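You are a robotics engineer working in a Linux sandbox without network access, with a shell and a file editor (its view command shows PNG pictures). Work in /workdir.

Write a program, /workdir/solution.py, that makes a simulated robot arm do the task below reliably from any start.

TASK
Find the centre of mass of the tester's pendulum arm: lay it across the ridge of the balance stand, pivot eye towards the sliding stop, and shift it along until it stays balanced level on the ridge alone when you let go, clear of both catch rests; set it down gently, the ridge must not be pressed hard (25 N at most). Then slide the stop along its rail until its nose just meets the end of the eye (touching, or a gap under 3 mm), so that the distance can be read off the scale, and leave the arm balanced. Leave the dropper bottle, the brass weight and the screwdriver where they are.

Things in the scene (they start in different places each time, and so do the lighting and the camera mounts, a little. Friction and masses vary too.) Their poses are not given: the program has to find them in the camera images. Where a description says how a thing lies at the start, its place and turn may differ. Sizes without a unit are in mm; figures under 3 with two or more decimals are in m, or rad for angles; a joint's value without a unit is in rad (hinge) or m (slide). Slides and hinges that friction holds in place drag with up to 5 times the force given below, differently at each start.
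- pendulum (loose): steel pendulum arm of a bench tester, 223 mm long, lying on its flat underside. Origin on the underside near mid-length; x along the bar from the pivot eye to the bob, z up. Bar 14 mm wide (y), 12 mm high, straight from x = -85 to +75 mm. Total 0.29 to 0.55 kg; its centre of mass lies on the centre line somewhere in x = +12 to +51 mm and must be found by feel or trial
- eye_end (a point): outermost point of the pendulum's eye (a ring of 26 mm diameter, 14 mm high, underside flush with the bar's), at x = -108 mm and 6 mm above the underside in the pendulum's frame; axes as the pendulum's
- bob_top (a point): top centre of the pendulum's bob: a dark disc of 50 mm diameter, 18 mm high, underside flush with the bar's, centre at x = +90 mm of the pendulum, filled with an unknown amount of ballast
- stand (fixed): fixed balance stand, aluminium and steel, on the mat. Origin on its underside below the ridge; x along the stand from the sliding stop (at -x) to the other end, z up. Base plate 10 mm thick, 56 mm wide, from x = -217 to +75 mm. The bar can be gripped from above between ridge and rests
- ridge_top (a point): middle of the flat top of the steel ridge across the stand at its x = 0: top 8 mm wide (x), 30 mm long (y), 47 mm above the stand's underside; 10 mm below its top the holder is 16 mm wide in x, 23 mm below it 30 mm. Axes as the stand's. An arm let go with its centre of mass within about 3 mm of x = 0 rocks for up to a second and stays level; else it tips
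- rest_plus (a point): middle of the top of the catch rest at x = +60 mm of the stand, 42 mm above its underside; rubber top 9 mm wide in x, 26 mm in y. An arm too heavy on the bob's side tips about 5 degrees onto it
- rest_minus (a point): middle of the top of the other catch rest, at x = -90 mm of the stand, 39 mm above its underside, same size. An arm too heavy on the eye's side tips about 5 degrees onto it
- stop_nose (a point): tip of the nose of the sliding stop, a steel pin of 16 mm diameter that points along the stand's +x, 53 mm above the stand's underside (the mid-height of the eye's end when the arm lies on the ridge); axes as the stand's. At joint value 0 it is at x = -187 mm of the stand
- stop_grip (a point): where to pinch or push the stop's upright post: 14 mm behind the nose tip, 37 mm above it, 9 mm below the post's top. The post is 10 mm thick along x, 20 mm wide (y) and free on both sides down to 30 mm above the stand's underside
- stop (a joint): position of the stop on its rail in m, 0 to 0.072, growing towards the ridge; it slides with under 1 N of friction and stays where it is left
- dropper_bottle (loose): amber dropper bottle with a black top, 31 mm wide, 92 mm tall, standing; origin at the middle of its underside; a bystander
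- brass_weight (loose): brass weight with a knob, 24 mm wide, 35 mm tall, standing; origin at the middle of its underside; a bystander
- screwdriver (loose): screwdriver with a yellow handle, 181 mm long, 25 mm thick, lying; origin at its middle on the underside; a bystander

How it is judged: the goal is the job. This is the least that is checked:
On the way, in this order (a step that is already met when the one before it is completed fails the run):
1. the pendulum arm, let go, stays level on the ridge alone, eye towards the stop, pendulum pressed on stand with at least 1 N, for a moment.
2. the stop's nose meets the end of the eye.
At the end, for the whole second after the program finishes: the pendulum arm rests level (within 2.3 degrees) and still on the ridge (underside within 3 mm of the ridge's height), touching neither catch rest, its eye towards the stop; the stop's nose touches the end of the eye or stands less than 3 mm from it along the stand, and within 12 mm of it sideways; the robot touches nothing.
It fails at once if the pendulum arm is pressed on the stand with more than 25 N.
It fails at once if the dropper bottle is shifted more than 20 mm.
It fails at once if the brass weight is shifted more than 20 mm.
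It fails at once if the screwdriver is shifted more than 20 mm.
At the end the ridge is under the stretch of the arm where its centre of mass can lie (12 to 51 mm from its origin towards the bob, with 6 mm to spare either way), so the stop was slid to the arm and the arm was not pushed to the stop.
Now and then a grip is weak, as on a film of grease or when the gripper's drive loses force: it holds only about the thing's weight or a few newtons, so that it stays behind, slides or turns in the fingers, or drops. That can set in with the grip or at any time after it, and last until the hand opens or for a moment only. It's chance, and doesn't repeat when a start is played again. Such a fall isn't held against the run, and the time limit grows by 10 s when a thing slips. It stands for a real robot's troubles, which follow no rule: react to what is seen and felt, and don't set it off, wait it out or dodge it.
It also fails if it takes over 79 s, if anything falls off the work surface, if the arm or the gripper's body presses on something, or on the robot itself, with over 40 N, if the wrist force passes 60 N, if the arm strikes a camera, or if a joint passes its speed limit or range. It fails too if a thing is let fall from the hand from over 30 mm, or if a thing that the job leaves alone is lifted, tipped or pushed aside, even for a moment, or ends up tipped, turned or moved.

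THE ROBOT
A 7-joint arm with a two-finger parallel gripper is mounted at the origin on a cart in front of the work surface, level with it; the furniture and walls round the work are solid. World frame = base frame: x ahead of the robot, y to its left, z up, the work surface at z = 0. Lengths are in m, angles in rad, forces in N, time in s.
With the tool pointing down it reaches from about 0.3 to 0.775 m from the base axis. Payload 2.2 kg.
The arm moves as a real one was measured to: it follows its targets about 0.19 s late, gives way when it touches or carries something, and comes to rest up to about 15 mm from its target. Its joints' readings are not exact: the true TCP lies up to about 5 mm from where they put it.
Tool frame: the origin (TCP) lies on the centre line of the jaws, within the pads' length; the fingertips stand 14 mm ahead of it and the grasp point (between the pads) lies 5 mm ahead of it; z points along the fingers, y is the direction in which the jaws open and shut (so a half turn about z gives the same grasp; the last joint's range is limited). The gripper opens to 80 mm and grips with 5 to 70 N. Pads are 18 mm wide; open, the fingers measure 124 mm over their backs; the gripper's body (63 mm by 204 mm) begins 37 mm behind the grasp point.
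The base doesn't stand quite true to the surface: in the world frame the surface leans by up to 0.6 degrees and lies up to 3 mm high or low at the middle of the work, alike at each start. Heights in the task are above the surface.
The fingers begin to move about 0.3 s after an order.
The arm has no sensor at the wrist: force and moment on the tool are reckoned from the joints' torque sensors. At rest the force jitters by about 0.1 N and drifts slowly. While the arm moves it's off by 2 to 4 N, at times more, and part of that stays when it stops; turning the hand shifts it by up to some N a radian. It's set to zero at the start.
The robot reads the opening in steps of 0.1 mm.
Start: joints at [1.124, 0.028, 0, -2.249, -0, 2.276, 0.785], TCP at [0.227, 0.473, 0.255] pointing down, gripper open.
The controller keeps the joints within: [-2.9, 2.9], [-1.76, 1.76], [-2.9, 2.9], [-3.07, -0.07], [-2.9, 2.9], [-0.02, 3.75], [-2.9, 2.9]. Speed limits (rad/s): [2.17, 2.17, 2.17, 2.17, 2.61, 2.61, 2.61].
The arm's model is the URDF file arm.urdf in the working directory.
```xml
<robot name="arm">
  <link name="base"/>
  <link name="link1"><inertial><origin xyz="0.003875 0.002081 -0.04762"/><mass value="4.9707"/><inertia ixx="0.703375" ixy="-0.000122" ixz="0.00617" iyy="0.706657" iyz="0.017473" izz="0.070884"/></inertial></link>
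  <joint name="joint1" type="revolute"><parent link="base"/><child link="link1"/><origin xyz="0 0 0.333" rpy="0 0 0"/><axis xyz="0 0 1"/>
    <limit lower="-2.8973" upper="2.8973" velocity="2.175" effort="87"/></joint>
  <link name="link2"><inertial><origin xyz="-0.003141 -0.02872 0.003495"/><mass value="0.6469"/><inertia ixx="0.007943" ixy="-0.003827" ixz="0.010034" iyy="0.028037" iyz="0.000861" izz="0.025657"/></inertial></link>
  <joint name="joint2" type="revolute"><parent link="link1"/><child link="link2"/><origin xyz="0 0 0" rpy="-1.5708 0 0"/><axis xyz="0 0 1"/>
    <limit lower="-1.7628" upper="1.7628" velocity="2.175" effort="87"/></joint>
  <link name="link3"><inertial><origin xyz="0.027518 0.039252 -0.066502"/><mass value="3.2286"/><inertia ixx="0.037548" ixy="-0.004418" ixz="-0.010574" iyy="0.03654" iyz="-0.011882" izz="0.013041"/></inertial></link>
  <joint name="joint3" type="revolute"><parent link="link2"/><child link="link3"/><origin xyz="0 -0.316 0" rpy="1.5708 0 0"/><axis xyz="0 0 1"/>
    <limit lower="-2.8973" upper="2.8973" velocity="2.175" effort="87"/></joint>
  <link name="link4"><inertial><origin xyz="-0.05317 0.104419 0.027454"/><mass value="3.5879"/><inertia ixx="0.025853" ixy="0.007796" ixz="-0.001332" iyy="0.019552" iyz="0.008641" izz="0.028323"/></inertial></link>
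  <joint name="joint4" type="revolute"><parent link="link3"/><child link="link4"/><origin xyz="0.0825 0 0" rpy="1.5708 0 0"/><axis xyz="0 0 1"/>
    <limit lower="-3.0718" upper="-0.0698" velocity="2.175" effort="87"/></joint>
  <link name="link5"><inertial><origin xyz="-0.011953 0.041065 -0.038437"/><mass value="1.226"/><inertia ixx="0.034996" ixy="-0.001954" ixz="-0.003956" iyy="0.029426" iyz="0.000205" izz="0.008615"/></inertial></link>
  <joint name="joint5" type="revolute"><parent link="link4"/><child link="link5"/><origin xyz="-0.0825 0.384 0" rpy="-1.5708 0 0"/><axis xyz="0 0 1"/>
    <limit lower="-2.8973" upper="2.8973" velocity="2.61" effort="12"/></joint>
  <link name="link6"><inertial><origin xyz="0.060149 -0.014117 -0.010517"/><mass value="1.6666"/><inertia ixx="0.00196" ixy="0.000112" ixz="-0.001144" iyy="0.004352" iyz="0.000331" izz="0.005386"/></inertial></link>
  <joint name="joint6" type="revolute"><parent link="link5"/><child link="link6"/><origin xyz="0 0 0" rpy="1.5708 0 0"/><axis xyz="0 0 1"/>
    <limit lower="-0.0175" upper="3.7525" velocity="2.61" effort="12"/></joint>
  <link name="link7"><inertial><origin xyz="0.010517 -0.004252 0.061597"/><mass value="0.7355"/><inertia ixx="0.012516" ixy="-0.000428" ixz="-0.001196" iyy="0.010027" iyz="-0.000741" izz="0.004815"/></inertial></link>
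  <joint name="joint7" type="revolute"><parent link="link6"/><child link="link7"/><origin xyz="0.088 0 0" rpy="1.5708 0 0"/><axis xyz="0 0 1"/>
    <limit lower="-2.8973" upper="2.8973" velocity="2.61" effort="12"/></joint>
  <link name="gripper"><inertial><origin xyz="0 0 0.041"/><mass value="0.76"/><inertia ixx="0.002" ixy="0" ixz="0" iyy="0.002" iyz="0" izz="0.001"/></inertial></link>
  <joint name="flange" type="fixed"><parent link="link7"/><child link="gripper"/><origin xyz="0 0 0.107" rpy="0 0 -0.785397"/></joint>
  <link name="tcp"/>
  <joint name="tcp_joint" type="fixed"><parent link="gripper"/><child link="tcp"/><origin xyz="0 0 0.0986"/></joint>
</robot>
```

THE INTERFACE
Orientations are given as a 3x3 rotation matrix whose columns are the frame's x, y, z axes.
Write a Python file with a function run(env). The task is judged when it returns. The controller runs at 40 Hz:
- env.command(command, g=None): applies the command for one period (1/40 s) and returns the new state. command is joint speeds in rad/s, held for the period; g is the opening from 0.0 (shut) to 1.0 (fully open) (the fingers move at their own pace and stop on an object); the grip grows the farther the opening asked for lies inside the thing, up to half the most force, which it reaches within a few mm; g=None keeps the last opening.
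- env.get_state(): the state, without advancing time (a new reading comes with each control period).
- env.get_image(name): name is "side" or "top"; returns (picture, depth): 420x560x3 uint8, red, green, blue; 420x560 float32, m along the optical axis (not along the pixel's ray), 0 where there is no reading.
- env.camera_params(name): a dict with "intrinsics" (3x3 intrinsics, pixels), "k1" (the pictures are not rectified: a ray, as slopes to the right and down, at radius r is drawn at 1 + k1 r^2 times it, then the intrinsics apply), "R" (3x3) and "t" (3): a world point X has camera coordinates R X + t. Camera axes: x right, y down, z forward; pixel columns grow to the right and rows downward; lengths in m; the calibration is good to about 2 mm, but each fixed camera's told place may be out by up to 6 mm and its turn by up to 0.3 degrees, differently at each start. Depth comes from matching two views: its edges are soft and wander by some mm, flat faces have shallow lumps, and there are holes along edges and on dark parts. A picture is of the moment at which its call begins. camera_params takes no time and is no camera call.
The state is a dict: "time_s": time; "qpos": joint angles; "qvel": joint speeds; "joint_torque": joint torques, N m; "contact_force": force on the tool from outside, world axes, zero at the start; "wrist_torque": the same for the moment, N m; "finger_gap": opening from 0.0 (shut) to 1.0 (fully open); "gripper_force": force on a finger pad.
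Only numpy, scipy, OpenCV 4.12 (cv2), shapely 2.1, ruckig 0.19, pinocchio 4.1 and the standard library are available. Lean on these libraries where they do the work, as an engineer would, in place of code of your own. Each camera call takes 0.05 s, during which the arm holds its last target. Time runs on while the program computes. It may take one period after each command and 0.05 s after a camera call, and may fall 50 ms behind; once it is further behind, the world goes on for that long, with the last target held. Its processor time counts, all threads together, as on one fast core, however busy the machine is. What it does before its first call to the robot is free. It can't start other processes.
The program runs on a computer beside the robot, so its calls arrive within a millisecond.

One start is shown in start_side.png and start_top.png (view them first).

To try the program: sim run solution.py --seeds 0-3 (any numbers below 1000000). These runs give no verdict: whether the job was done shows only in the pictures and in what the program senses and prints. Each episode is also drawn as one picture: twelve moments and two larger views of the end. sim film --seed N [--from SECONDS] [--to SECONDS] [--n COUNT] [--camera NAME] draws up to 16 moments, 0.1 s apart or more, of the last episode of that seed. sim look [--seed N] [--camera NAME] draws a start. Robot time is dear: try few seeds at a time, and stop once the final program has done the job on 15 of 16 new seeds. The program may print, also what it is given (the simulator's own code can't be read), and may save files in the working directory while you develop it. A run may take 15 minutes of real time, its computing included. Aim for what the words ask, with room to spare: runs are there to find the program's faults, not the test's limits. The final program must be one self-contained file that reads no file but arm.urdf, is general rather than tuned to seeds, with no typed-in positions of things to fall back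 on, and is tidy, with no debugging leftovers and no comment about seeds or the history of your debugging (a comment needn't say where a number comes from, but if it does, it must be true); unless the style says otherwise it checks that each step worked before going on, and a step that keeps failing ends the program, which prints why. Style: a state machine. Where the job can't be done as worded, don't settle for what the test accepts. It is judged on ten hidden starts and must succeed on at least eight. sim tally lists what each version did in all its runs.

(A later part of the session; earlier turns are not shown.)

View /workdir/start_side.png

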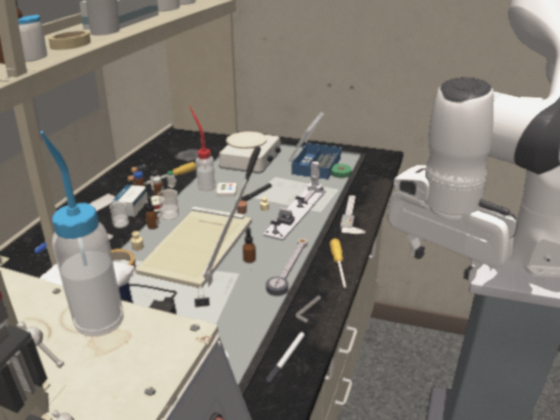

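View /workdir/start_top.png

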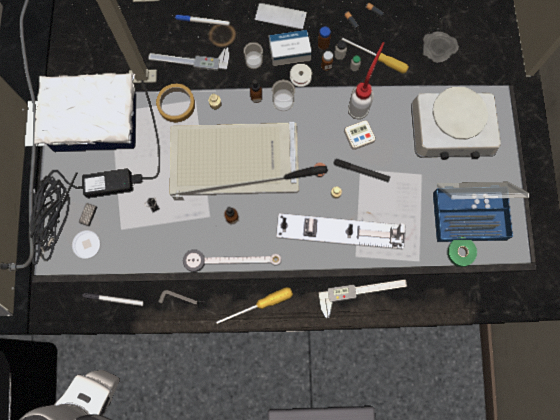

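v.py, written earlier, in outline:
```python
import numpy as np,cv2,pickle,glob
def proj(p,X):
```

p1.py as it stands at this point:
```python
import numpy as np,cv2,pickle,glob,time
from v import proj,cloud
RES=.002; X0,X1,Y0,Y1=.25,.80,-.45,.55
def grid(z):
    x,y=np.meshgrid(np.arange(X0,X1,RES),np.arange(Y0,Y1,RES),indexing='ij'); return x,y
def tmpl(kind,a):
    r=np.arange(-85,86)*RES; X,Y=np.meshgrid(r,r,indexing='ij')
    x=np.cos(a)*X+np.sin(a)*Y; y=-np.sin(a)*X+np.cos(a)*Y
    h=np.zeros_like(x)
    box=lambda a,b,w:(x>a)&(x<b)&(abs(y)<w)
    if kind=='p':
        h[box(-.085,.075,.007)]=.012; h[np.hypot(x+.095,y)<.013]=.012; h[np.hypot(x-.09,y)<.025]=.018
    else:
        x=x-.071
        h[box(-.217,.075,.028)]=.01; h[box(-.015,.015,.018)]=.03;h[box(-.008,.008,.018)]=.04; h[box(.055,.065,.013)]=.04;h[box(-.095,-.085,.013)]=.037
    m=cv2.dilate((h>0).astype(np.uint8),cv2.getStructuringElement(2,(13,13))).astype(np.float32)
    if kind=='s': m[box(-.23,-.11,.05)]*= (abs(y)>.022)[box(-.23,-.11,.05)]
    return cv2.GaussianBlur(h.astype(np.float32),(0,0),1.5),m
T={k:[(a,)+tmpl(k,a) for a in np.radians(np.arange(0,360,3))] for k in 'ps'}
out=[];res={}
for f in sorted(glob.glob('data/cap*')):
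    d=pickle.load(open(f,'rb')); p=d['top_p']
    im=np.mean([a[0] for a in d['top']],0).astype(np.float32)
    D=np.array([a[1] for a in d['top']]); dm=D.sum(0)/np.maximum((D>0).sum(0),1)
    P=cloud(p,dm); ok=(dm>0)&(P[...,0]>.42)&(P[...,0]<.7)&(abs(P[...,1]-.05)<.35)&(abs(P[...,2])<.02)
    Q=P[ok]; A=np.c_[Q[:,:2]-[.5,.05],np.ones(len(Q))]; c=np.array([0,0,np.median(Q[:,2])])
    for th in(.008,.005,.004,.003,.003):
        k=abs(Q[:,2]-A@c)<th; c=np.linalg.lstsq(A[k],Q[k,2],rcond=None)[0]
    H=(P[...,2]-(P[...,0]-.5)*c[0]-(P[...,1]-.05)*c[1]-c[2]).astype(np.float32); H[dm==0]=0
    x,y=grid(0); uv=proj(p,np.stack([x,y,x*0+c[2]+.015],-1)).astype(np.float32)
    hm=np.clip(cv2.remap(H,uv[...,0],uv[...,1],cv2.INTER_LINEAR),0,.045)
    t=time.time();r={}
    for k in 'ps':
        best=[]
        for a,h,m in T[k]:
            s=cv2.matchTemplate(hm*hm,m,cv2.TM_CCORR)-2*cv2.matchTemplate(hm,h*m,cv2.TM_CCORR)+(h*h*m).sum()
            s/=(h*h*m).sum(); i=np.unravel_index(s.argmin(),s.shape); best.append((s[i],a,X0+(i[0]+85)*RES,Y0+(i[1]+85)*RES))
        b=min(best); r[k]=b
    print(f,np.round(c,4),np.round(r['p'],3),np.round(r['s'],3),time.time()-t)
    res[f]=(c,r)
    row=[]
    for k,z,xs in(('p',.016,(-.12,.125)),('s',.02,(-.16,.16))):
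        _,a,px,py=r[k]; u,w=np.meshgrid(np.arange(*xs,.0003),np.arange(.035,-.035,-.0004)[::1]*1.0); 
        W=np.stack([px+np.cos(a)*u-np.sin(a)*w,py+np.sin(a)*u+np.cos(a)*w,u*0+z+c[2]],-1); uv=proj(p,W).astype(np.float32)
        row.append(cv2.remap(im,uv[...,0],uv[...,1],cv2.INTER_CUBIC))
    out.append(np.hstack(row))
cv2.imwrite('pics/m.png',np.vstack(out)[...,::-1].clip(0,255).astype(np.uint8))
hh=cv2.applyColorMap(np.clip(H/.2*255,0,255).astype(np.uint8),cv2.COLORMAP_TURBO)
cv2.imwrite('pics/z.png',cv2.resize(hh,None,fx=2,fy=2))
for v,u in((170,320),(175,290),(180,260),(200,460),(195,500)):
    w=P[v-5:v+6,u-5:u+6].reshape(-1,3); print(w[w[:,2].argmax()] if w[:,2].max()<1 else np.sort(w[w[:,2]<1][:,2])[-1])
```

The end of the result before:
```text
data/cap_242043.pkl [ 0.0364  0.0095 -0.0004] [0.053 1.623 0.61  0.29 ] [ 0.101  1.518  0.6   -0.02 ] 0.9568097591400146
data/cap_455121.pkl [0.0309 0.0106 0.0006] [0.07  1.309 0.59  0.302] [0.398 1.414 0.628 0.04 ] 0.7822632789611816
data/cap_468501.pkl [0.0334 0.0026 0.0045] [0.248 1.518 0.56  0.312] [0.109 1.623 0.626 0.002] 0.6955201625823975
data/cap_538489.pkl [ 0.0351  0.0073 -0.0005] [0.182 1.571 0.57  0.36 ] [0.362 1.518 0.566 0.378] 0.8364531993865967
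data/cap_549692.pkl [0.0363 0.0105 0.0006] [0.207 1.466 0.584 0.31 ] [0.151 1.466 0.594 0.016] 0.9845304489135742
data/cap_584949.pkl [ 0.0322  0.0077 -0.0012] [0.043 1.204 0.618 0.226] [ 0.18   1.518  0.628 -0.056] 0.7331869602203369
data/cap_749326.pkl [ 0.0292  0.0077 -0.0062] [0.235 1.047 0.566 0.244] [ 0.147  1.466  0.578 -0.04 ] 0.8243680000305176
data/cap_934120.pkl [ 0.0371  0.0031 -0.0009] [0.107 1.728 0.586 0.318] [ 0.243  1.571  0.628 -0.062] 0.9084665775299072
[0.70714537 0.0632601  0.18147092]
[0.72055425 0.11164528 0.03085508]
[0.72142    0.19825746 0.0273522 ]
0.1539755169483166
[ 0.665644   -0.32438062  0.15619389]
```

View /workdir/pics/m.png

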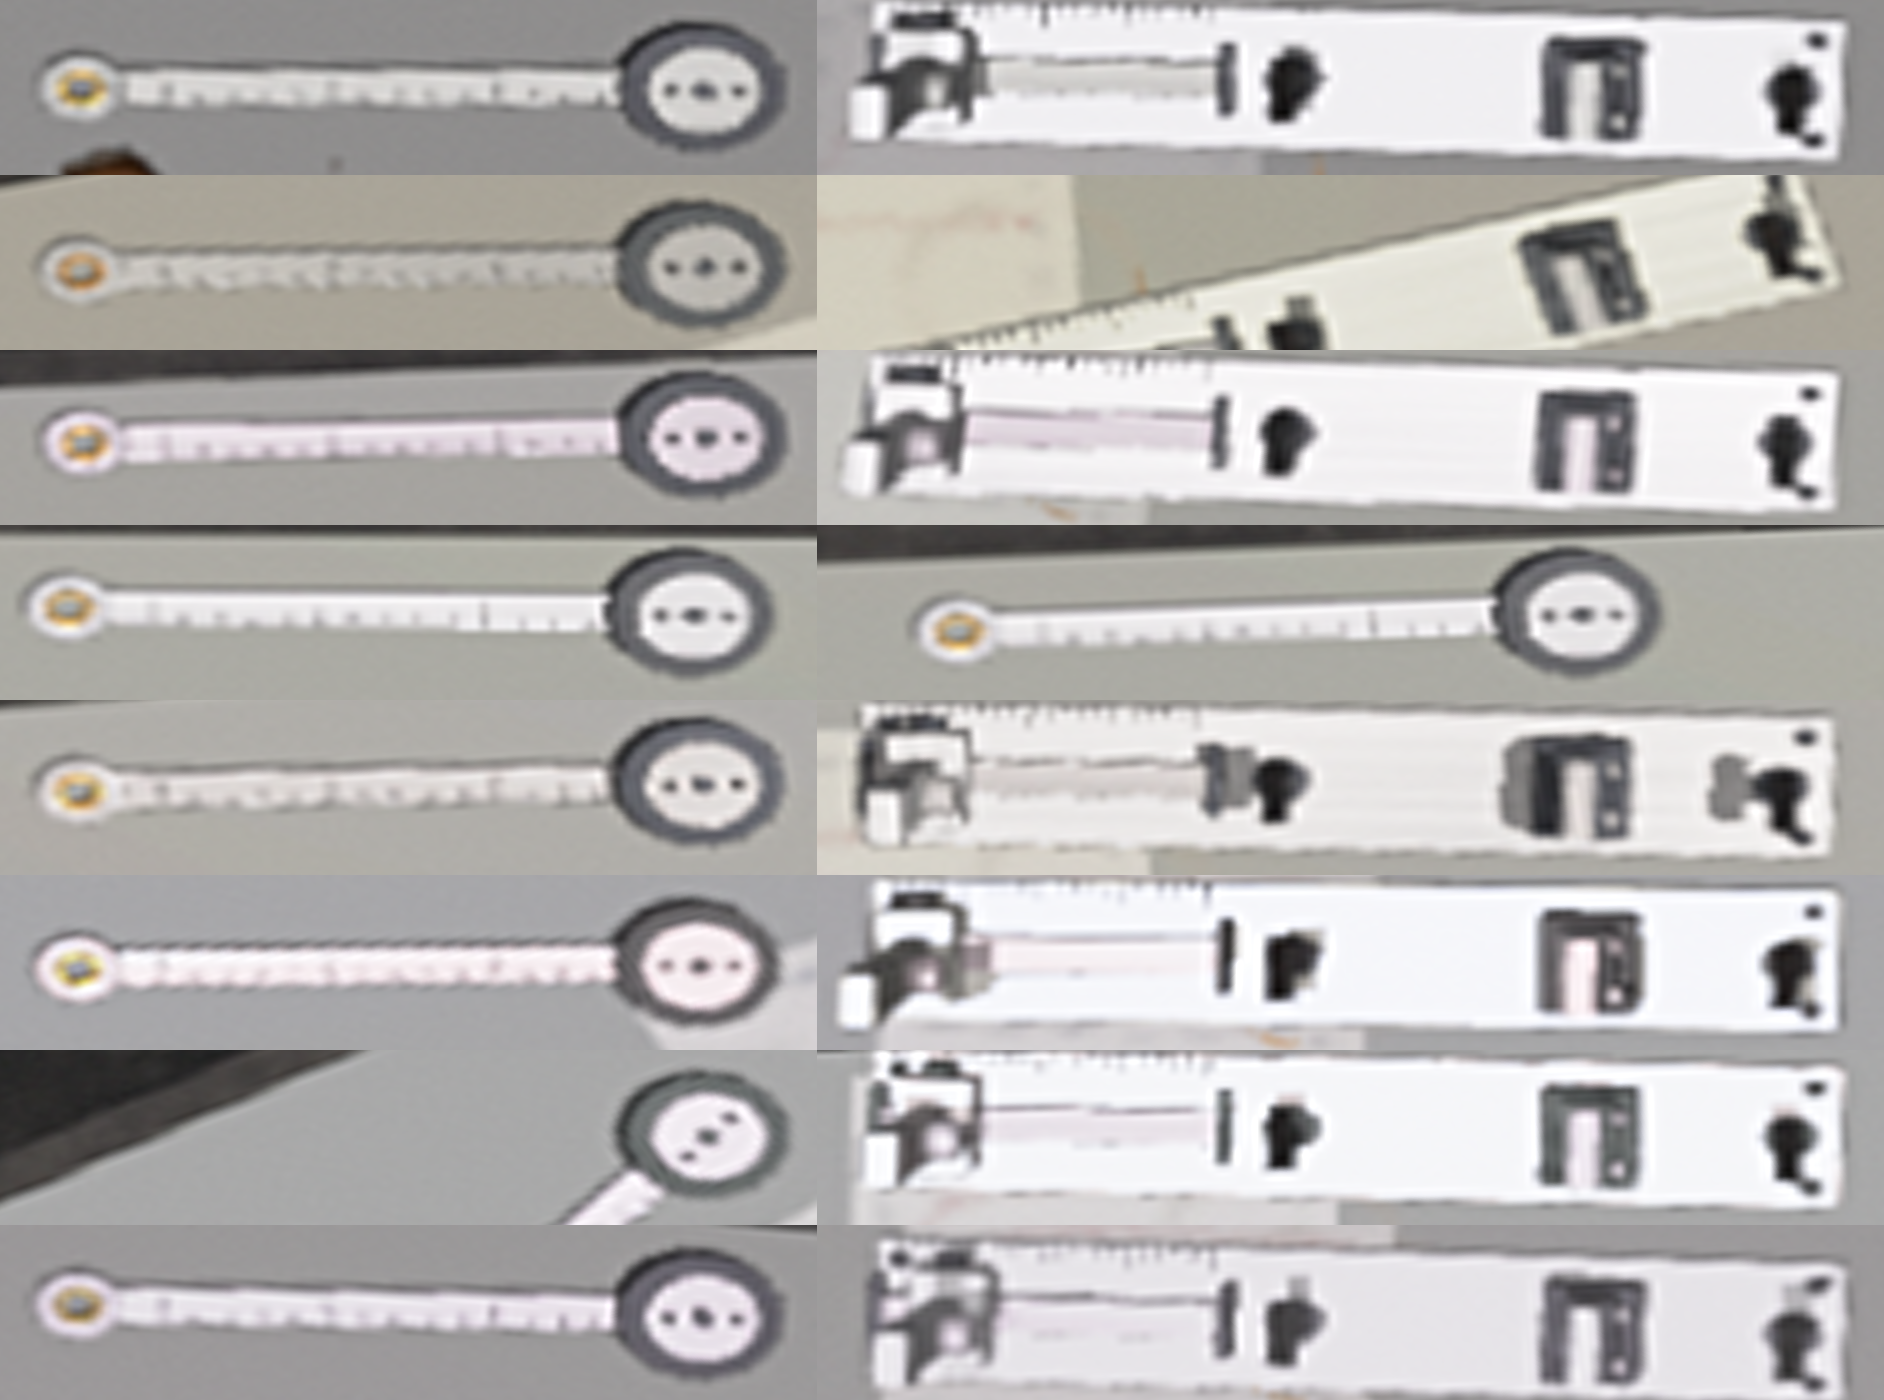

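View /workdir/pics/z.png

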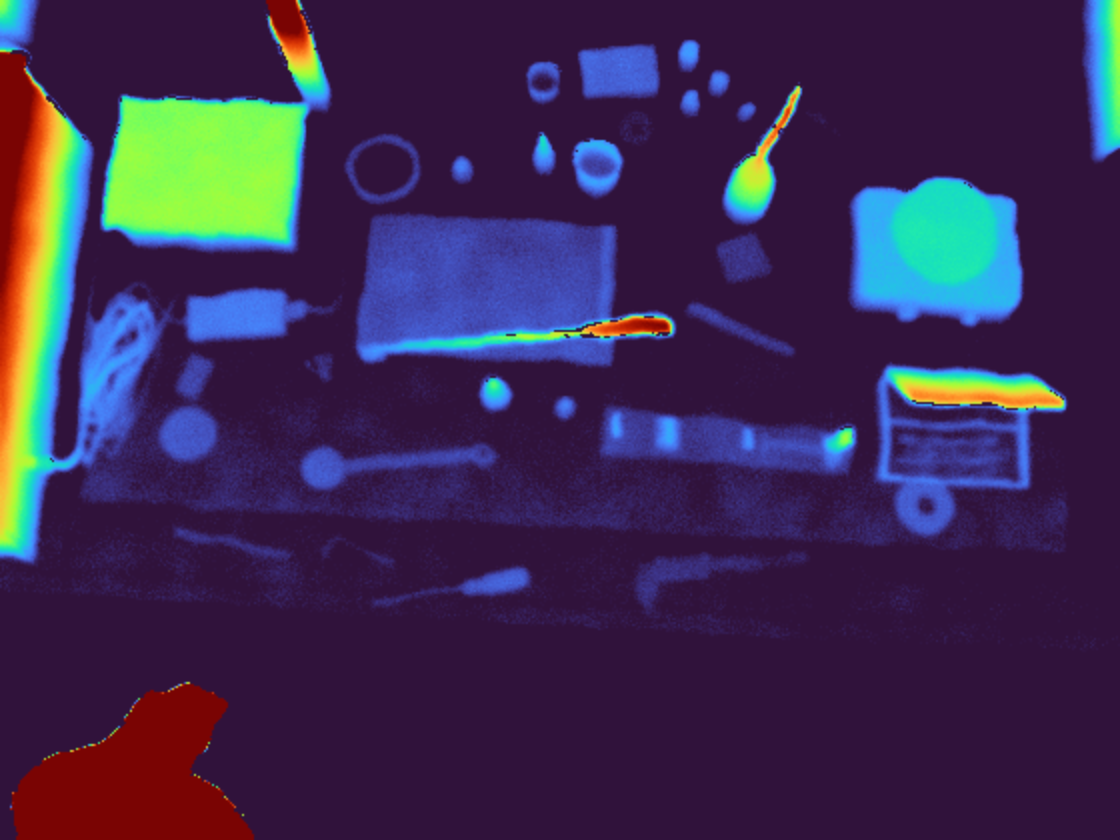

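```bash
cd /workdir; sed -i 's/ok=(dm>0)&(P\[...,0\]>.42)&(P\[...,0\]<.7)&(abs(P\[...,1\]-.05)<.35)&(abs(P\[...,2\])<.02)/ok=(dm>0)\&(P[...,0]>.3)\&(P[...,0]<.9)\&(abs(P[...,1]-.05)<.45)\&(abs(P[...,2])<.02)\&(im.mean(2)>100)/; s/X0,X1,Y0,Y1=.25,.80,-.45,.55/X0,X1,Y0,Y1=.3,.90,-.45,.65/; s/-\[.5,.05\]/-[.6,.05]/; s/(P\[...,0\]-.5)\*c/(P[...,0]-.6)*c/' p1.py
cat >> p1.py <<'E'
k=(P[...,0]>.66)&(P[...,0]<.76)&(H>.04)&(dm>0)
for y in np.arange(-.02,.36,.02):
    q=P[k&(abs(P[...,1]-y)<.01)]
    if len(q): print(round(y,2),q.min(0).round(3),q.max(0).round(3))
E
python p1.py
```

View /workdir/pics/m.png

```text
data/cap_242043.pkl [0.0046 0.0081 0.0046] [0.038 1.623 0.61  0.288] [ 0.076  1.518  0.6   -0.02 ] 2.1530189514160156
data/cap_455121.pkl [-0.0014  0.0107  0.0046] [0.037 1.309 0.59  0.302] [0.088 1.728 0.656 0.038] 2.052790880203247
data/cap_468501.pkl [-0.0025  0.0033  0.0091] [0.065 1.518 0.56  0.312] [0.09  1.623 0.626 0.002] 2.1764633655548096
data/cap_538489.pkl [-0.0026  0.0078  0.0042] [0.06  1.571 0.57  0.358] [0.121 1.466 0.638 0.052] 1.7676913738250732
data/cap_549692.pkl [0.0002 0.0101 0.0056] [0.105 1.466 0.584 0.31 ] [0.092 1.466 0.594 0.016] 2.1513822078704834
data/cap_584949.pkl [-0.0022  0.007   0.0029] [0.043 1.204 0.618 0.226] [ 0.151  1.518  0.63  -0.056] 2.307931900024414
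data/cap_749326.pkl [-0.004   0.0072 -0.002 ] [0.047 1.885 0.638 0.236] [ 0.087  1.466  0.578 -0.04 ] 2.2233810424804688
data/cap_934120.pkl [0.0006 0.0036 0.0039] [0.048 1.728 0.584 0.318] [ 0.112  1.571  0.634 -0.06 ] 2.2768237590789795
[0.70714537 0.0632601  0.18147092]
[0.72055425 0.11164528 0.03085508]
[0.72142    0.19825746 0.0273522 ]
0.1539755169483166
[ 0.665644   -0.32438062  0.15619389]
0.02 [0.708 0.011 0.047] [0.759 0.03  0.2  ]
0.04 [0.705 0.03  0.047] [0.758 0.05  0.208]
0.06 [0.706 0.05  0.067] [0.758 0.07  0.204]
0.08 [0.707 0.07  0.047] [0.751 0.09  0.193]
0.1 [0.708 0.09  0.045] [0.758 0.109 0.176]
0.12 [0.715 0.111 0.044] [0.755 0.129 0.146]
0.14 [0.716 0.131 0.046] [0.744 0.15  0.124]
0.16 [0.715 0.15  0.045] [0.746 0.17  0.115]
0.18 [0.714 0.17  0.045] [0.742 0.19  0.115]
0.2 [0.66  0.19  0.045] [0.74  0.21  0.098]
0.22 [0.66  0.21  0.046] [0.737 0.23  0.091]
0.24 [0.711 0.231 0.045] [0.731 0.25  0.087]
0.26 [0.71  0.25  0.045] [0.73  0.27  0.084]
0.28 [0.711 0.27  0.045] [0.726 0.29  0.077]
0.3 [0.71  0.29  0.047] [0.725 0.309 0.067]
0.32 [0.71  0.31  0.046] [0.722 0.329 0.065]
0.34 [0.708 0.331 0.046] [0.716 0.35  0.049]
```

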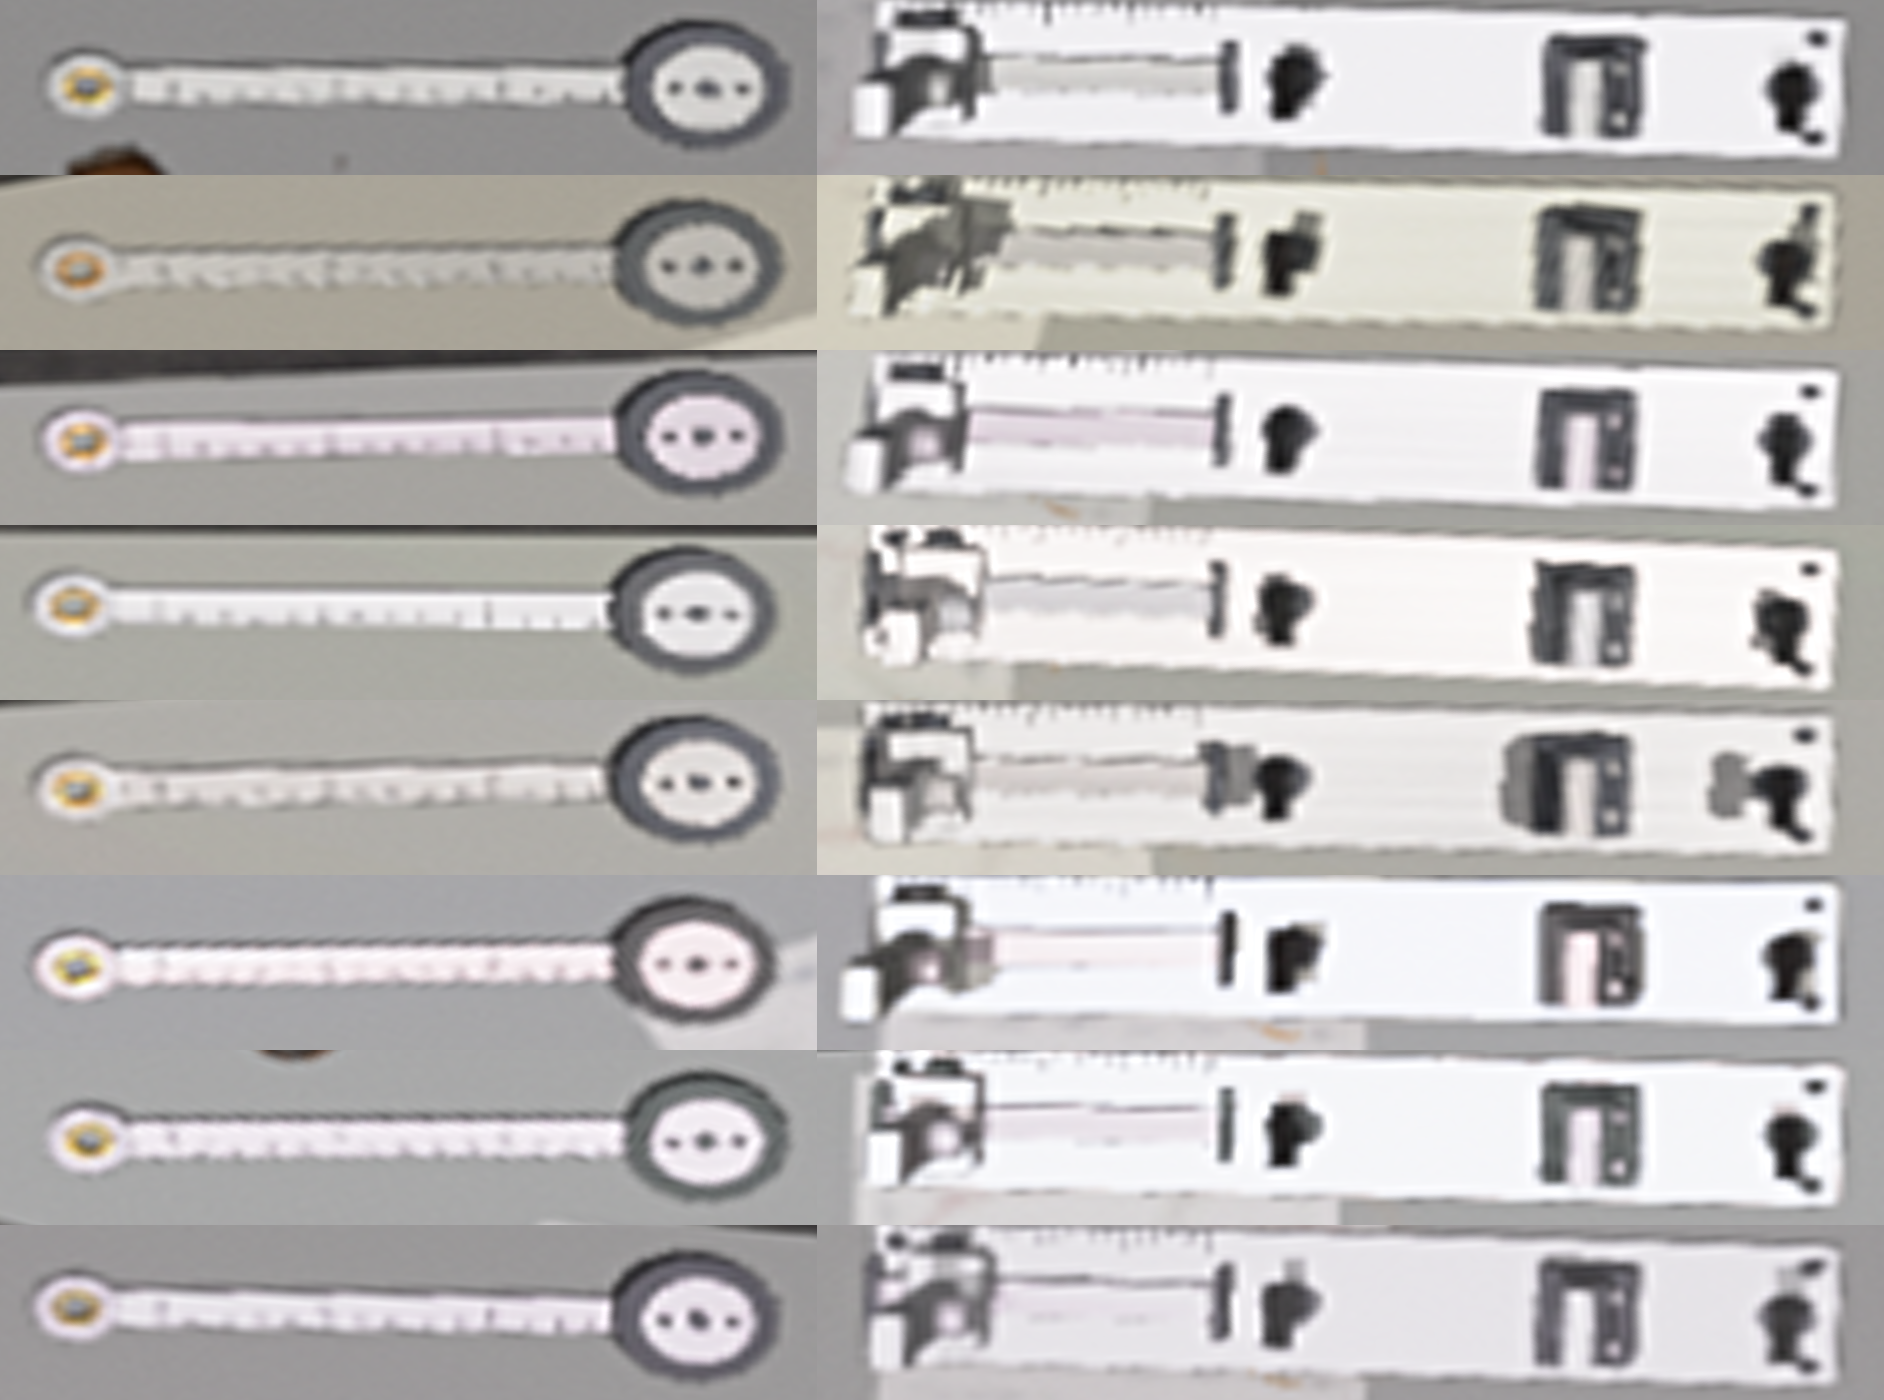

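```bash
cd /workdir; cat > p2.py <<'E'
import numpy as np,cv2,pickle,glob
from v import proj,cloud
d=pickle.load(open('data/cap_455121.pkl','rb'))
S=2500
a=np.full((700,1500,3),255,np.uint8); b=np.full((700,1500,3),255,np.uint8)
for g in np.arange(-.2,.41,.05):
    cv2.line(a,(int((.4-g)*S),0),(int((.4-g)*S),700),(220,220,220));cv2.line(b,(int((.4-g)*S),0),(int((.4-g)*S),700),(220,220,220));cv2.putText(a,'%.2f'%g,(int((.4-g)*S),15),0,.5,(0,0,0))
for g in np.arange(0,.28,.05):
    cv2.line(a,(0,int((.26-g)*S)),(1500,int((.26-g)*S)),(220,220,220));cv2.putText(a,'%.2f'%g,(0,int((.26-g)*S)),0,.5,(0,0,0))
    cv2.line(b,(0,int((.8-.55-g)*S)),(1500,int((.8-.55-g)*S)),(220,220,220));cv2.putText(b,'%.2f'%(g+.55),(0,int((.25-g)*S)),0,.5,(0,0,0))
for n,col in(('top',(255,0,0)),('side',(0,0,255))):
    D=np.array([x[1] for x in d[n]]); dm=D.sum(0)/np.maximum((D>0).sum(0),1)
    P=cloud(d[n+'_p'],dm)[dm>0]; P=P[(P[:,0]>.55)&(P[:,0]<.78)&(P[:,2]>.015)&(P[:,2]<.26)]
    for p in P:
        if p[0]>.69: cv2.circle(a,(int((.4-p[1])*S),int((.26-p[2])*S)),1,col,-1)
        if p[2]>.04:cv2.circle(b,(int((.4-p[1])*S),int((.8-p[0])*S)),1,col,-1)
cv2.imwrite('pics/m.png',np.vstack([a,b]))
E
python p2.py
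```

View /workdir/pics/m.png

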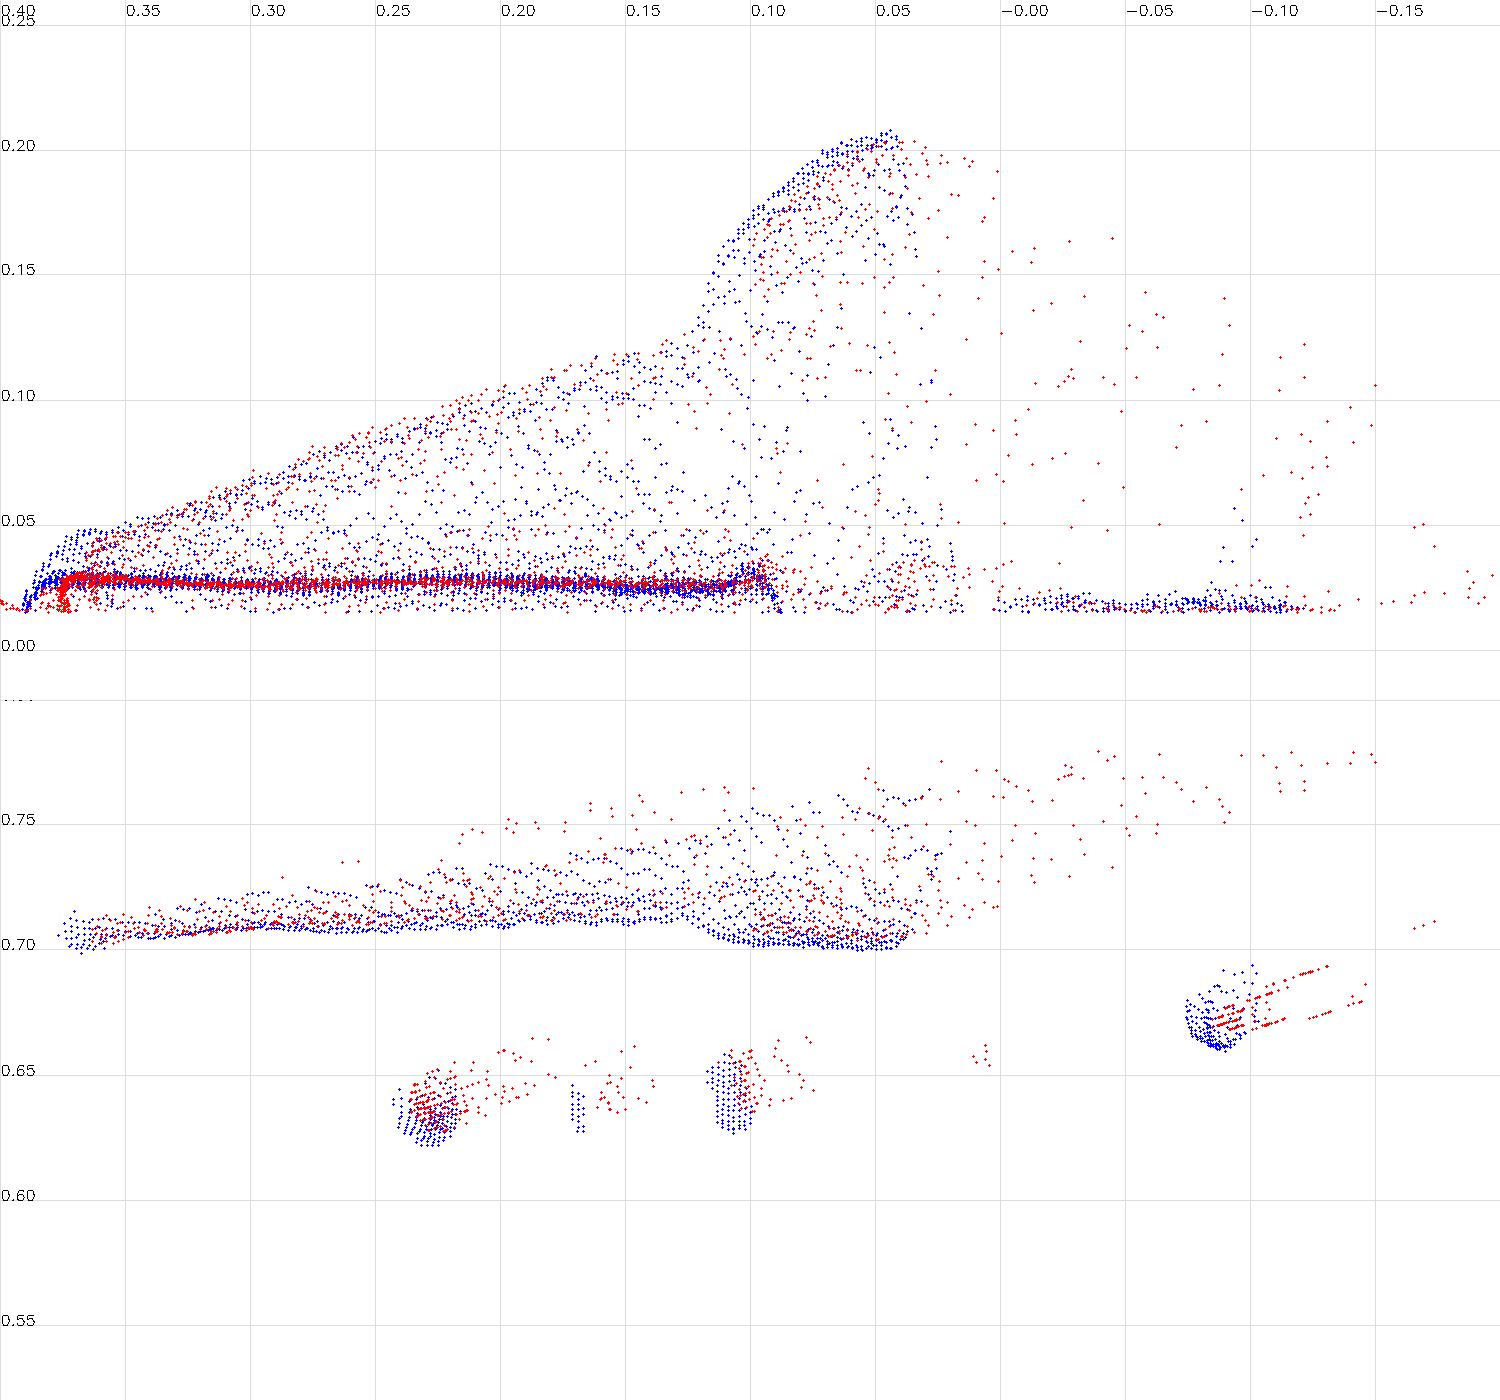

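```bash
cd /workdir; cat > kin.py <<'E'
import numpy as np, pinocchio as pin
M=pin.buildModelFromUrdf('arm.urdf'); Dd=M.createData(); F=M.getFrameId('tcp')
def fk(q):
    pin.framesForwardKinematics(M,Dd,q); T=Dd.oMf[F]; return T.translation.copy(),T.rotation.copy()
def jac(q): return pin.computeFrameJacobian(M,Dd,q,F,pin.LOCAL_WORLD_ALIGNED).copy()
def down(yaw):
    c,s=np.cos(yaw),np.sin(yaw); return np.array([[c,s,0],[s,-c,0],[0,0,-1.]])
def ik(p,R,q):
    q=q.copy(); idx=[0,1,3,4,5,6]
    for i in range(30):
        a,b=fk(q); e=np.r_[p-a,pin.log3(R@b.T)]
        if abs(e).max()<1e-6: break
        q[idx]+=np.clip(np.linalg.solve(jac(q)[:,idx],e),-.3,.3)
    return q
E
cat > e1.py <<'E'
import sys; sys.path.insert(0,'/workdir')
exec(open('kin.py').read())
import pickle
def run(env):
    s=env.get_state(); qt=np.array([1.124, 0.028, 0, -2.249, -0, 2.276, 0.785]); L=[]
    def step(q):
        nonlocal qt
        s=env.command((q-qt)*40); qt=q.copy(); L.append((qt,s))
    def mv(p,yaw,T,w):
        q0=qt.copy(); q1=ik(np.array(p),down(yaw),qt); n=max(1,int(T*40))
        for i in range(1,n+1):
            u=i/n; step(q0+(q1-q0)*(u*u*(3-2*u)))
        for i in range(int(w*40)): step(q1)
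    y=np.pi/2
    mv([.55,.3,.2],y,1.8,1.2); mv([.55,.3,.12],y,1,1.2); mv([.55,.3,.2],y,1,1.2); mv([.55,.05,.2],y,1.5,1.2)
    mv([.55,.05,.15],y,1,1.2)
    mv([.55,.07,.15],y,2,1);mv([.55,.05,.15],y,2,1); mv([.55,.055,.15],y,.05,1);mv([.55,.06,.15],y,.05,1);mv([.55,.065,.15],y,.05,1);mv([.55,.05,.15],y,.05,1)
    mv([.55,.05,.15],y+.3,.6,1);mv([.55,.05,.15],y,.6,1)
    pickle.dump(L,open('data/e1.pkl','wb'))
E
sim run e1.py --seeds 1
cat > plot.py <<'E'
import numpy as np,cv2
def plot(t,panels,fn='pics/m.png',W=1700,H=220,marks=()):
    ims=[]
    for name,Y in panels:
        Y=np.asarray(Y).reshape(len(t),-1); im=np.full((H,W,3),255,np.uint8); lo,hi=np.nanmin(Y),np.nanmax(Y)+1e-9
        X=70+(t-t[0])/(t[-1]-t[0])*(W-80); fy=lambda y:H-12-(y-lo)/(hi-lo)*(H-28)
        for g in np.linspace(lo,hi,5): cv2.line(im,(70,int(fy(g))),(W,int(fy(g))),(225,225,225)); cv2.putText(im,'%.3g'%g,(0,int(fy(g))+4),0,.45,(0,0,0))
        for g in np.arange(np.ceil(t[0]),t[-1],1): x=int(np.interp(g,t,X)); cv2.line(im,(x,0),(x,H),(235,235,235)); cv2.putText(im,'%d'%g,(x,H-2),0,.35,(0,0,0))
        for k in range(Y.shape[1]): cv2.polylines(im,[np.c_[X,fy(Y[:,k])].astype(np.int32)],False,[(0,0,255),(0,160,0),(255,0,0),(0,0,0),(200,0,200),(0,170,200),(200,170,0)][k],1,cv2.LINE_AA)
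        cv2.putText(im,name,(80,12),0,.5,(0,0,0)); ims.append(im)
    cv2.imwrite(fn,np.vstack(ims))
E
cat > a1.py <<'E'
from kin import *; from plot import *; import pickle
L=pickle.load(open('data/e1.pkl','rb')); g=lambda k:np.array([s[k] for _,s in L]); qt=np.array([a for a,_ in L]); q=g('qpos'); t=g('time_s')
p=np.array([fk(a)[0] for a in q]);pt=np.array([fk(a)[0] for a in qt])
te=g('joint_torque')-np.array([pin.computeGeneralizedGravity(M,Dd,a).copy() for a in q])
plot(t,[('qerr',np.clip(qt-q,-.03,.03)),('perr',np.clip(pt-p,-.02,.02)*1e3),('y',np.clip(np.c_[p[:,1],pt[:,1]],.04,.08)),('F',g('contact_force')),('T',g('wrist_torque')),('te1-4',te[:,:4]),('te5-7',te[:,4:])])
E
python a1.py
```

View /workdir/pics/m.png

```text
seed 1: ran (27.0 s)
  peaks (forces smoothed over 0.04 s; joint_speed as a share of its limit): {'wrist_N': 1.1, 'joint_speed': 0.34}
seed 1 drawn, picture: /workdir/pics/film_9_1.png
1 run
```

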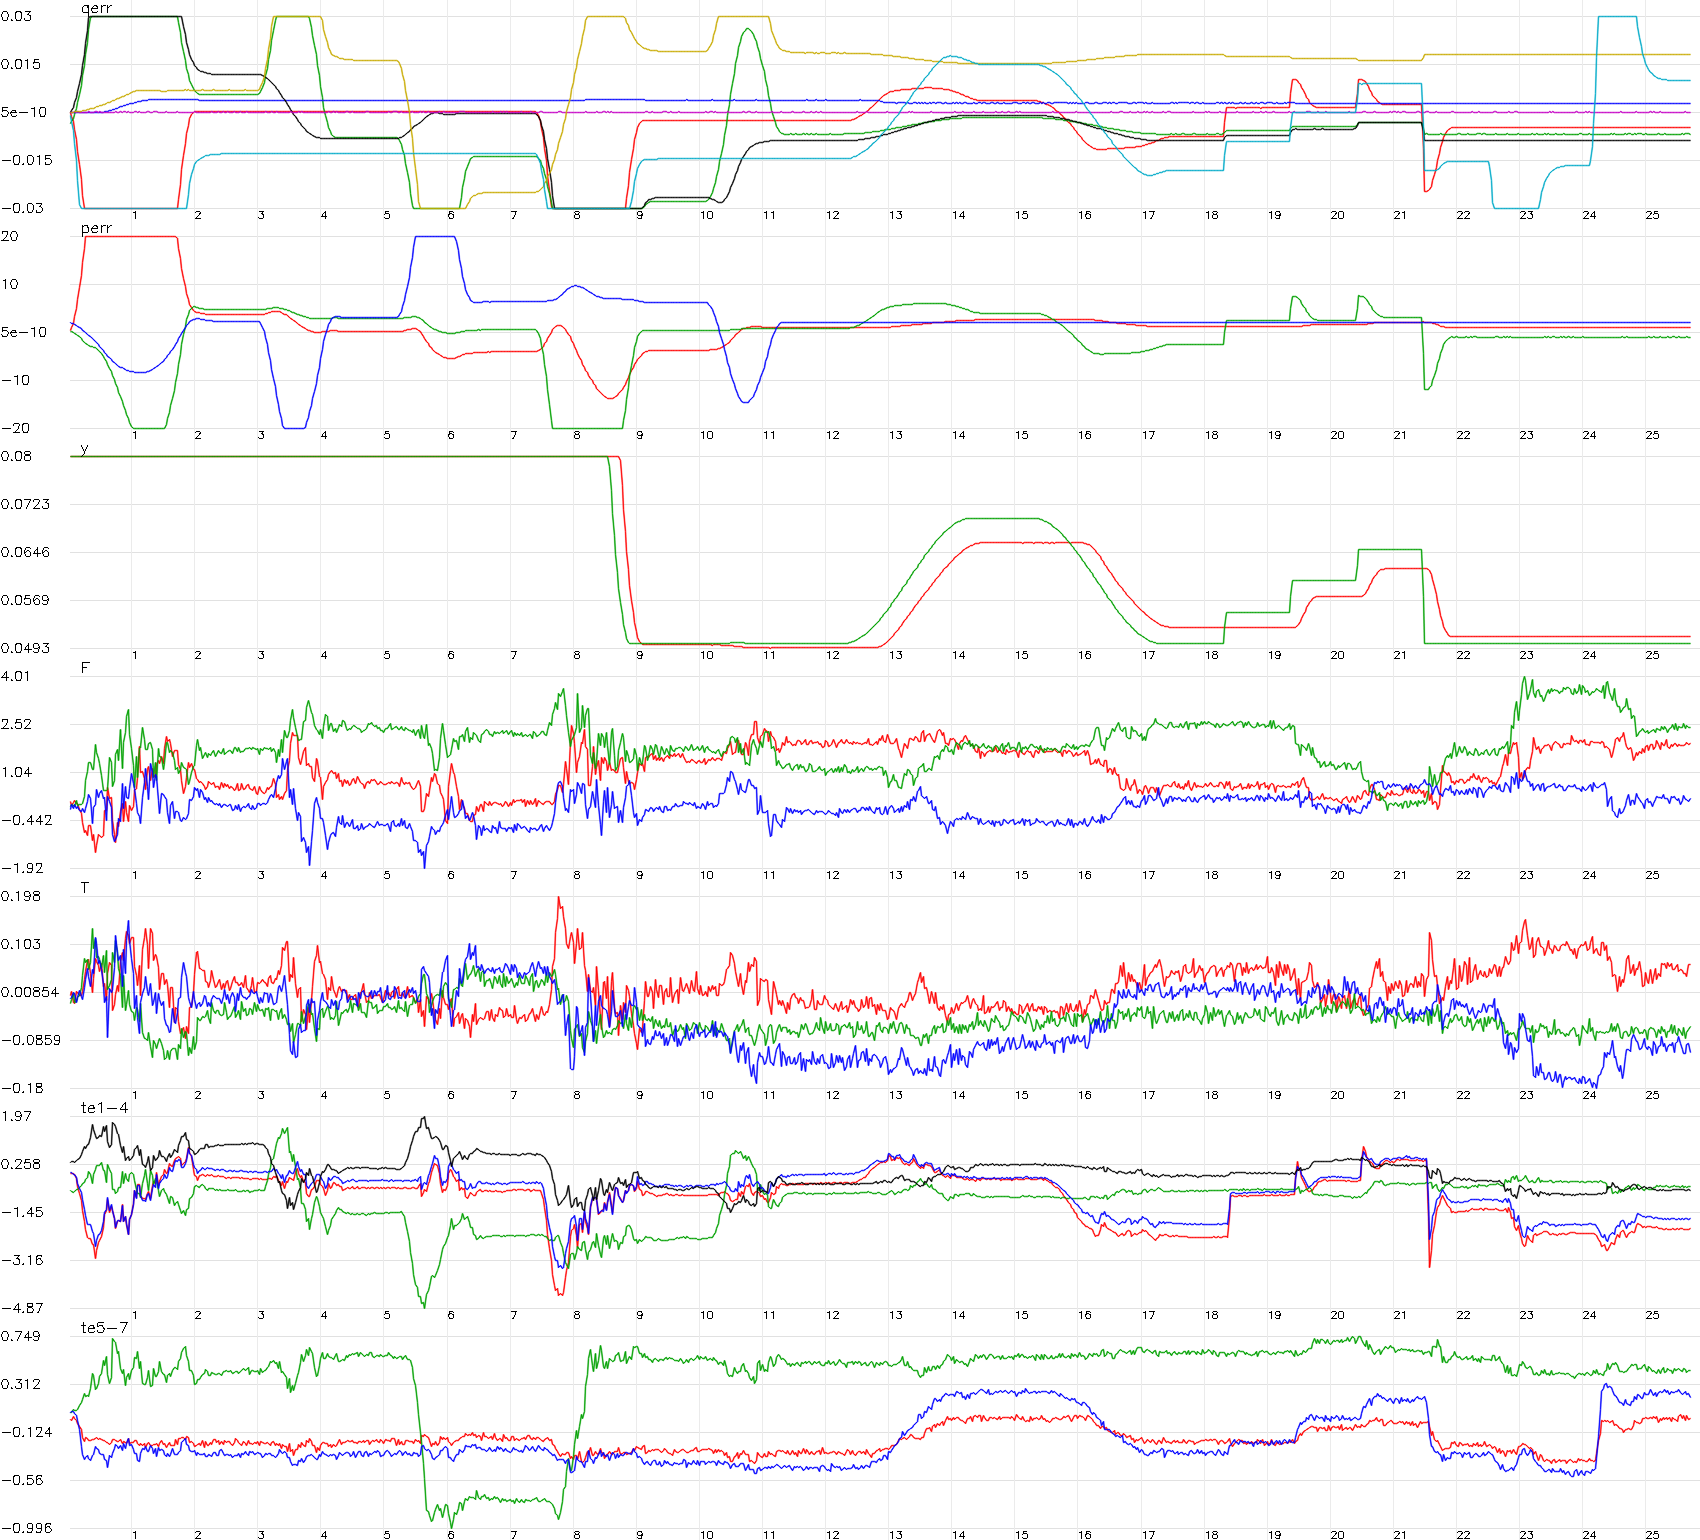

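```bash
cd /workdir; cat > a2.py <<'E'
from kin import *; from plot import *; import pickle
from scipy.optimize import least_squares
np.set_printoptions(precision=3,suppress=True,linewidth=160)
L=pickle.load(open('data/e1.pkl','rb')); g=lambda k:np.array([s[k] for _,s in L]); qt=np.array([a for a,_ in L]); q=g('qpos'); t=g('time_s'); qd=g('qvel')
te=g('joint_torque')-np.array([pin.computeGeneralizedGravity(M,Dd,a).copy() for a in q])
J=np.array([jac(a) for a in q]); JL=np.einsum('nij,nik->njk',J[:,:3],J[:,:3]); JR=np.einsum('nij,nik->njk',J[:,3:],J[:,3:])
te=te-np.einsum('nij,ni->nj',J,np.c_[g('contact_force'),g('wrist_torque')])*-1
for sg in (0,1):
 for dl in range(0,5):
  e=np.roll(qt,dl,0)-q
  cols=[np.eye(7)[i]*e for i in range(7)]+[np.einsum('njk,nk->nj',A,e) for A in(JL,JR)]+[-np.eye(7)[i]*qd for i in range(7)]+[-np.einsum('njk,nk->nj',A,qd) for A in(JL,JR)]+[np.eye(7)[i]+0*e for i in range(7)]
  A=np.stack(cols,-1)[6:].reshape(-1,len(cols)); y=(te-sg*np.einsum('nij,ni->nj',J,np.c_[g('contact_force'),g('wrist_torque')]))[6:].ravel()
  c=np.linalg.lstsq(A,y,rcond=None)[0]; print(sg,dl,np.std(y-A@c).round(3),c[:18])
print(np.std(q[-20:],0)*1e3, np.std(qd[-20:],0))
i=np.searchsorted(t,21.35); print(np.c_[t,qt[:,0],q[:,0],qd[:,0],te[:,0]][i:i+22]*[1,1e3,1e3,1,1])
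E
python a2.py
```

```text
0 0 0.22 [ 35.681  41.862 152.531  19.155  80.562  28.144  10.583 160.733   4.771   7.026   8.918  -4.809   4.77    0.176   4.165   1.98   21.194   0.643]
0 1 0.187 [ 42.004  44.207 123.368  20.181  87.408  28.317  12.981 201.221   5.885   7.169   8.916  -6.82    4.941   0.258   3.665   2.147  23.975   0.797]
0 2 0.149 [ 49.301  46.174  96.615  20.571  65.698  27.96   14.671 247.239   7.224   7.125   8.749  -7.613   4.922   0.398   3.009   2.081  25.583   0.937]
0 3 0.116 [ 55.561  47.899  79.132  20.344  -5.151  27.251  15.057 292.321   8.614   6.605   8.431  -5.518   4.713   0.424   2.261   1.756  24.86    1.012]
0 4 0.116 [ 56.848  49.583  77.993  19.754 -75.598  26.544  14.316 326.167   9.68    5.345   7.944  -0.488   4.338   0.474   1.5     1.29   20.92    0.955]
1 0 0.369 [ 28.379  35.72   99.375  25.056 375.409  26.928  12.945 241.893  -0.37    5.98    7.147  -5.514   6.996  -0.277   4.554   2.611  36.759  -0.664]
1 1 0.34 [ 35.286  37.332  77.776  25.286 347.918  27.94   16.282 297.102  -0.73    6.345   7.21   -7.8     6.929  -0.081   4.208   2.88   40.148  -0.668]
1 2 0.307 [ 44.244  38.72   61.372  24.527 302.216  28.342  18.906 358.279  -0.642   6.643   7.187  -8.27    6.609   0.053   3.663   2.873  41.689  -0.576]
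1 3 0.282 [ 53.073  40.129  56.142  22.954 210.213  28.156  20.088 416.86   -0.056   6.498   7.092  -4.765   6.081  -0.175   2.967   2.544  39.929  -0.42 ]
1 4 0.28 [ 56.967  41.827  68.643  21.053 137.773  27.726  19.919 459.762   0.66    5.506   6.88    2.564   5.417  -0.526   2.211   2.013  33.841  -0.296]
[0.012 0.007 0.011 0.01  0.009 0.016 0.189] [0.002 0.002 0.002 0.002 0.001 0.001 0.002]
[[ 21.35  117.633 115.409   0.003   0.41 ]
 [ 21.375 117.633 115.43    0.001   0.337]
 [ 21.4   117.633 115.422   0.003   0.409]
 [ 21.425 117.633 115.406  -0.001   0.356]
 [ 21.45  117.633 115.43    0.001   0.401]
 [ 21.475 104.145 115.413   0.002   0.392]
 [ 21.5    90.656 115.434  -0.001   0.344]
 [ 21.525  90.656 115.439   0.002   0.399]
 [ 21.55   90.656 115.339  -0.011  -1.41 ]
 [ 21.575  90.656 114.854  -0.032  -2.816]
 [ 21.6    90.656 113.823  -0.058  -2.415]
 [ 21.625  90.656 112.186  -0.075  -1.946]
 [ 21.65   90.656 110.213  -0.083  -1.407]
 [ 21.675  90.656 107.99   -0.088  -1.117]
 [ 21.7    90.656 105.761  -0.088  -0.878]
 [ 21.725  90.656 103.635  -0.081  -0.731]
 [ 21.75   90.656 101.682  -0.077  -0.501]
 [ 21.775  90.656  99.987  -0.066  -0.452]
 [ 21.8    90.656  98.548  -0.052  -0.374]
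 [ 21.825  90.656  97.41   -0.038  -0.379]
 [ 21.85   90.656  96.545  -0.023  -0.431]
 [ 21.875  90.656  96.008  -0.017  -0.538]]
```

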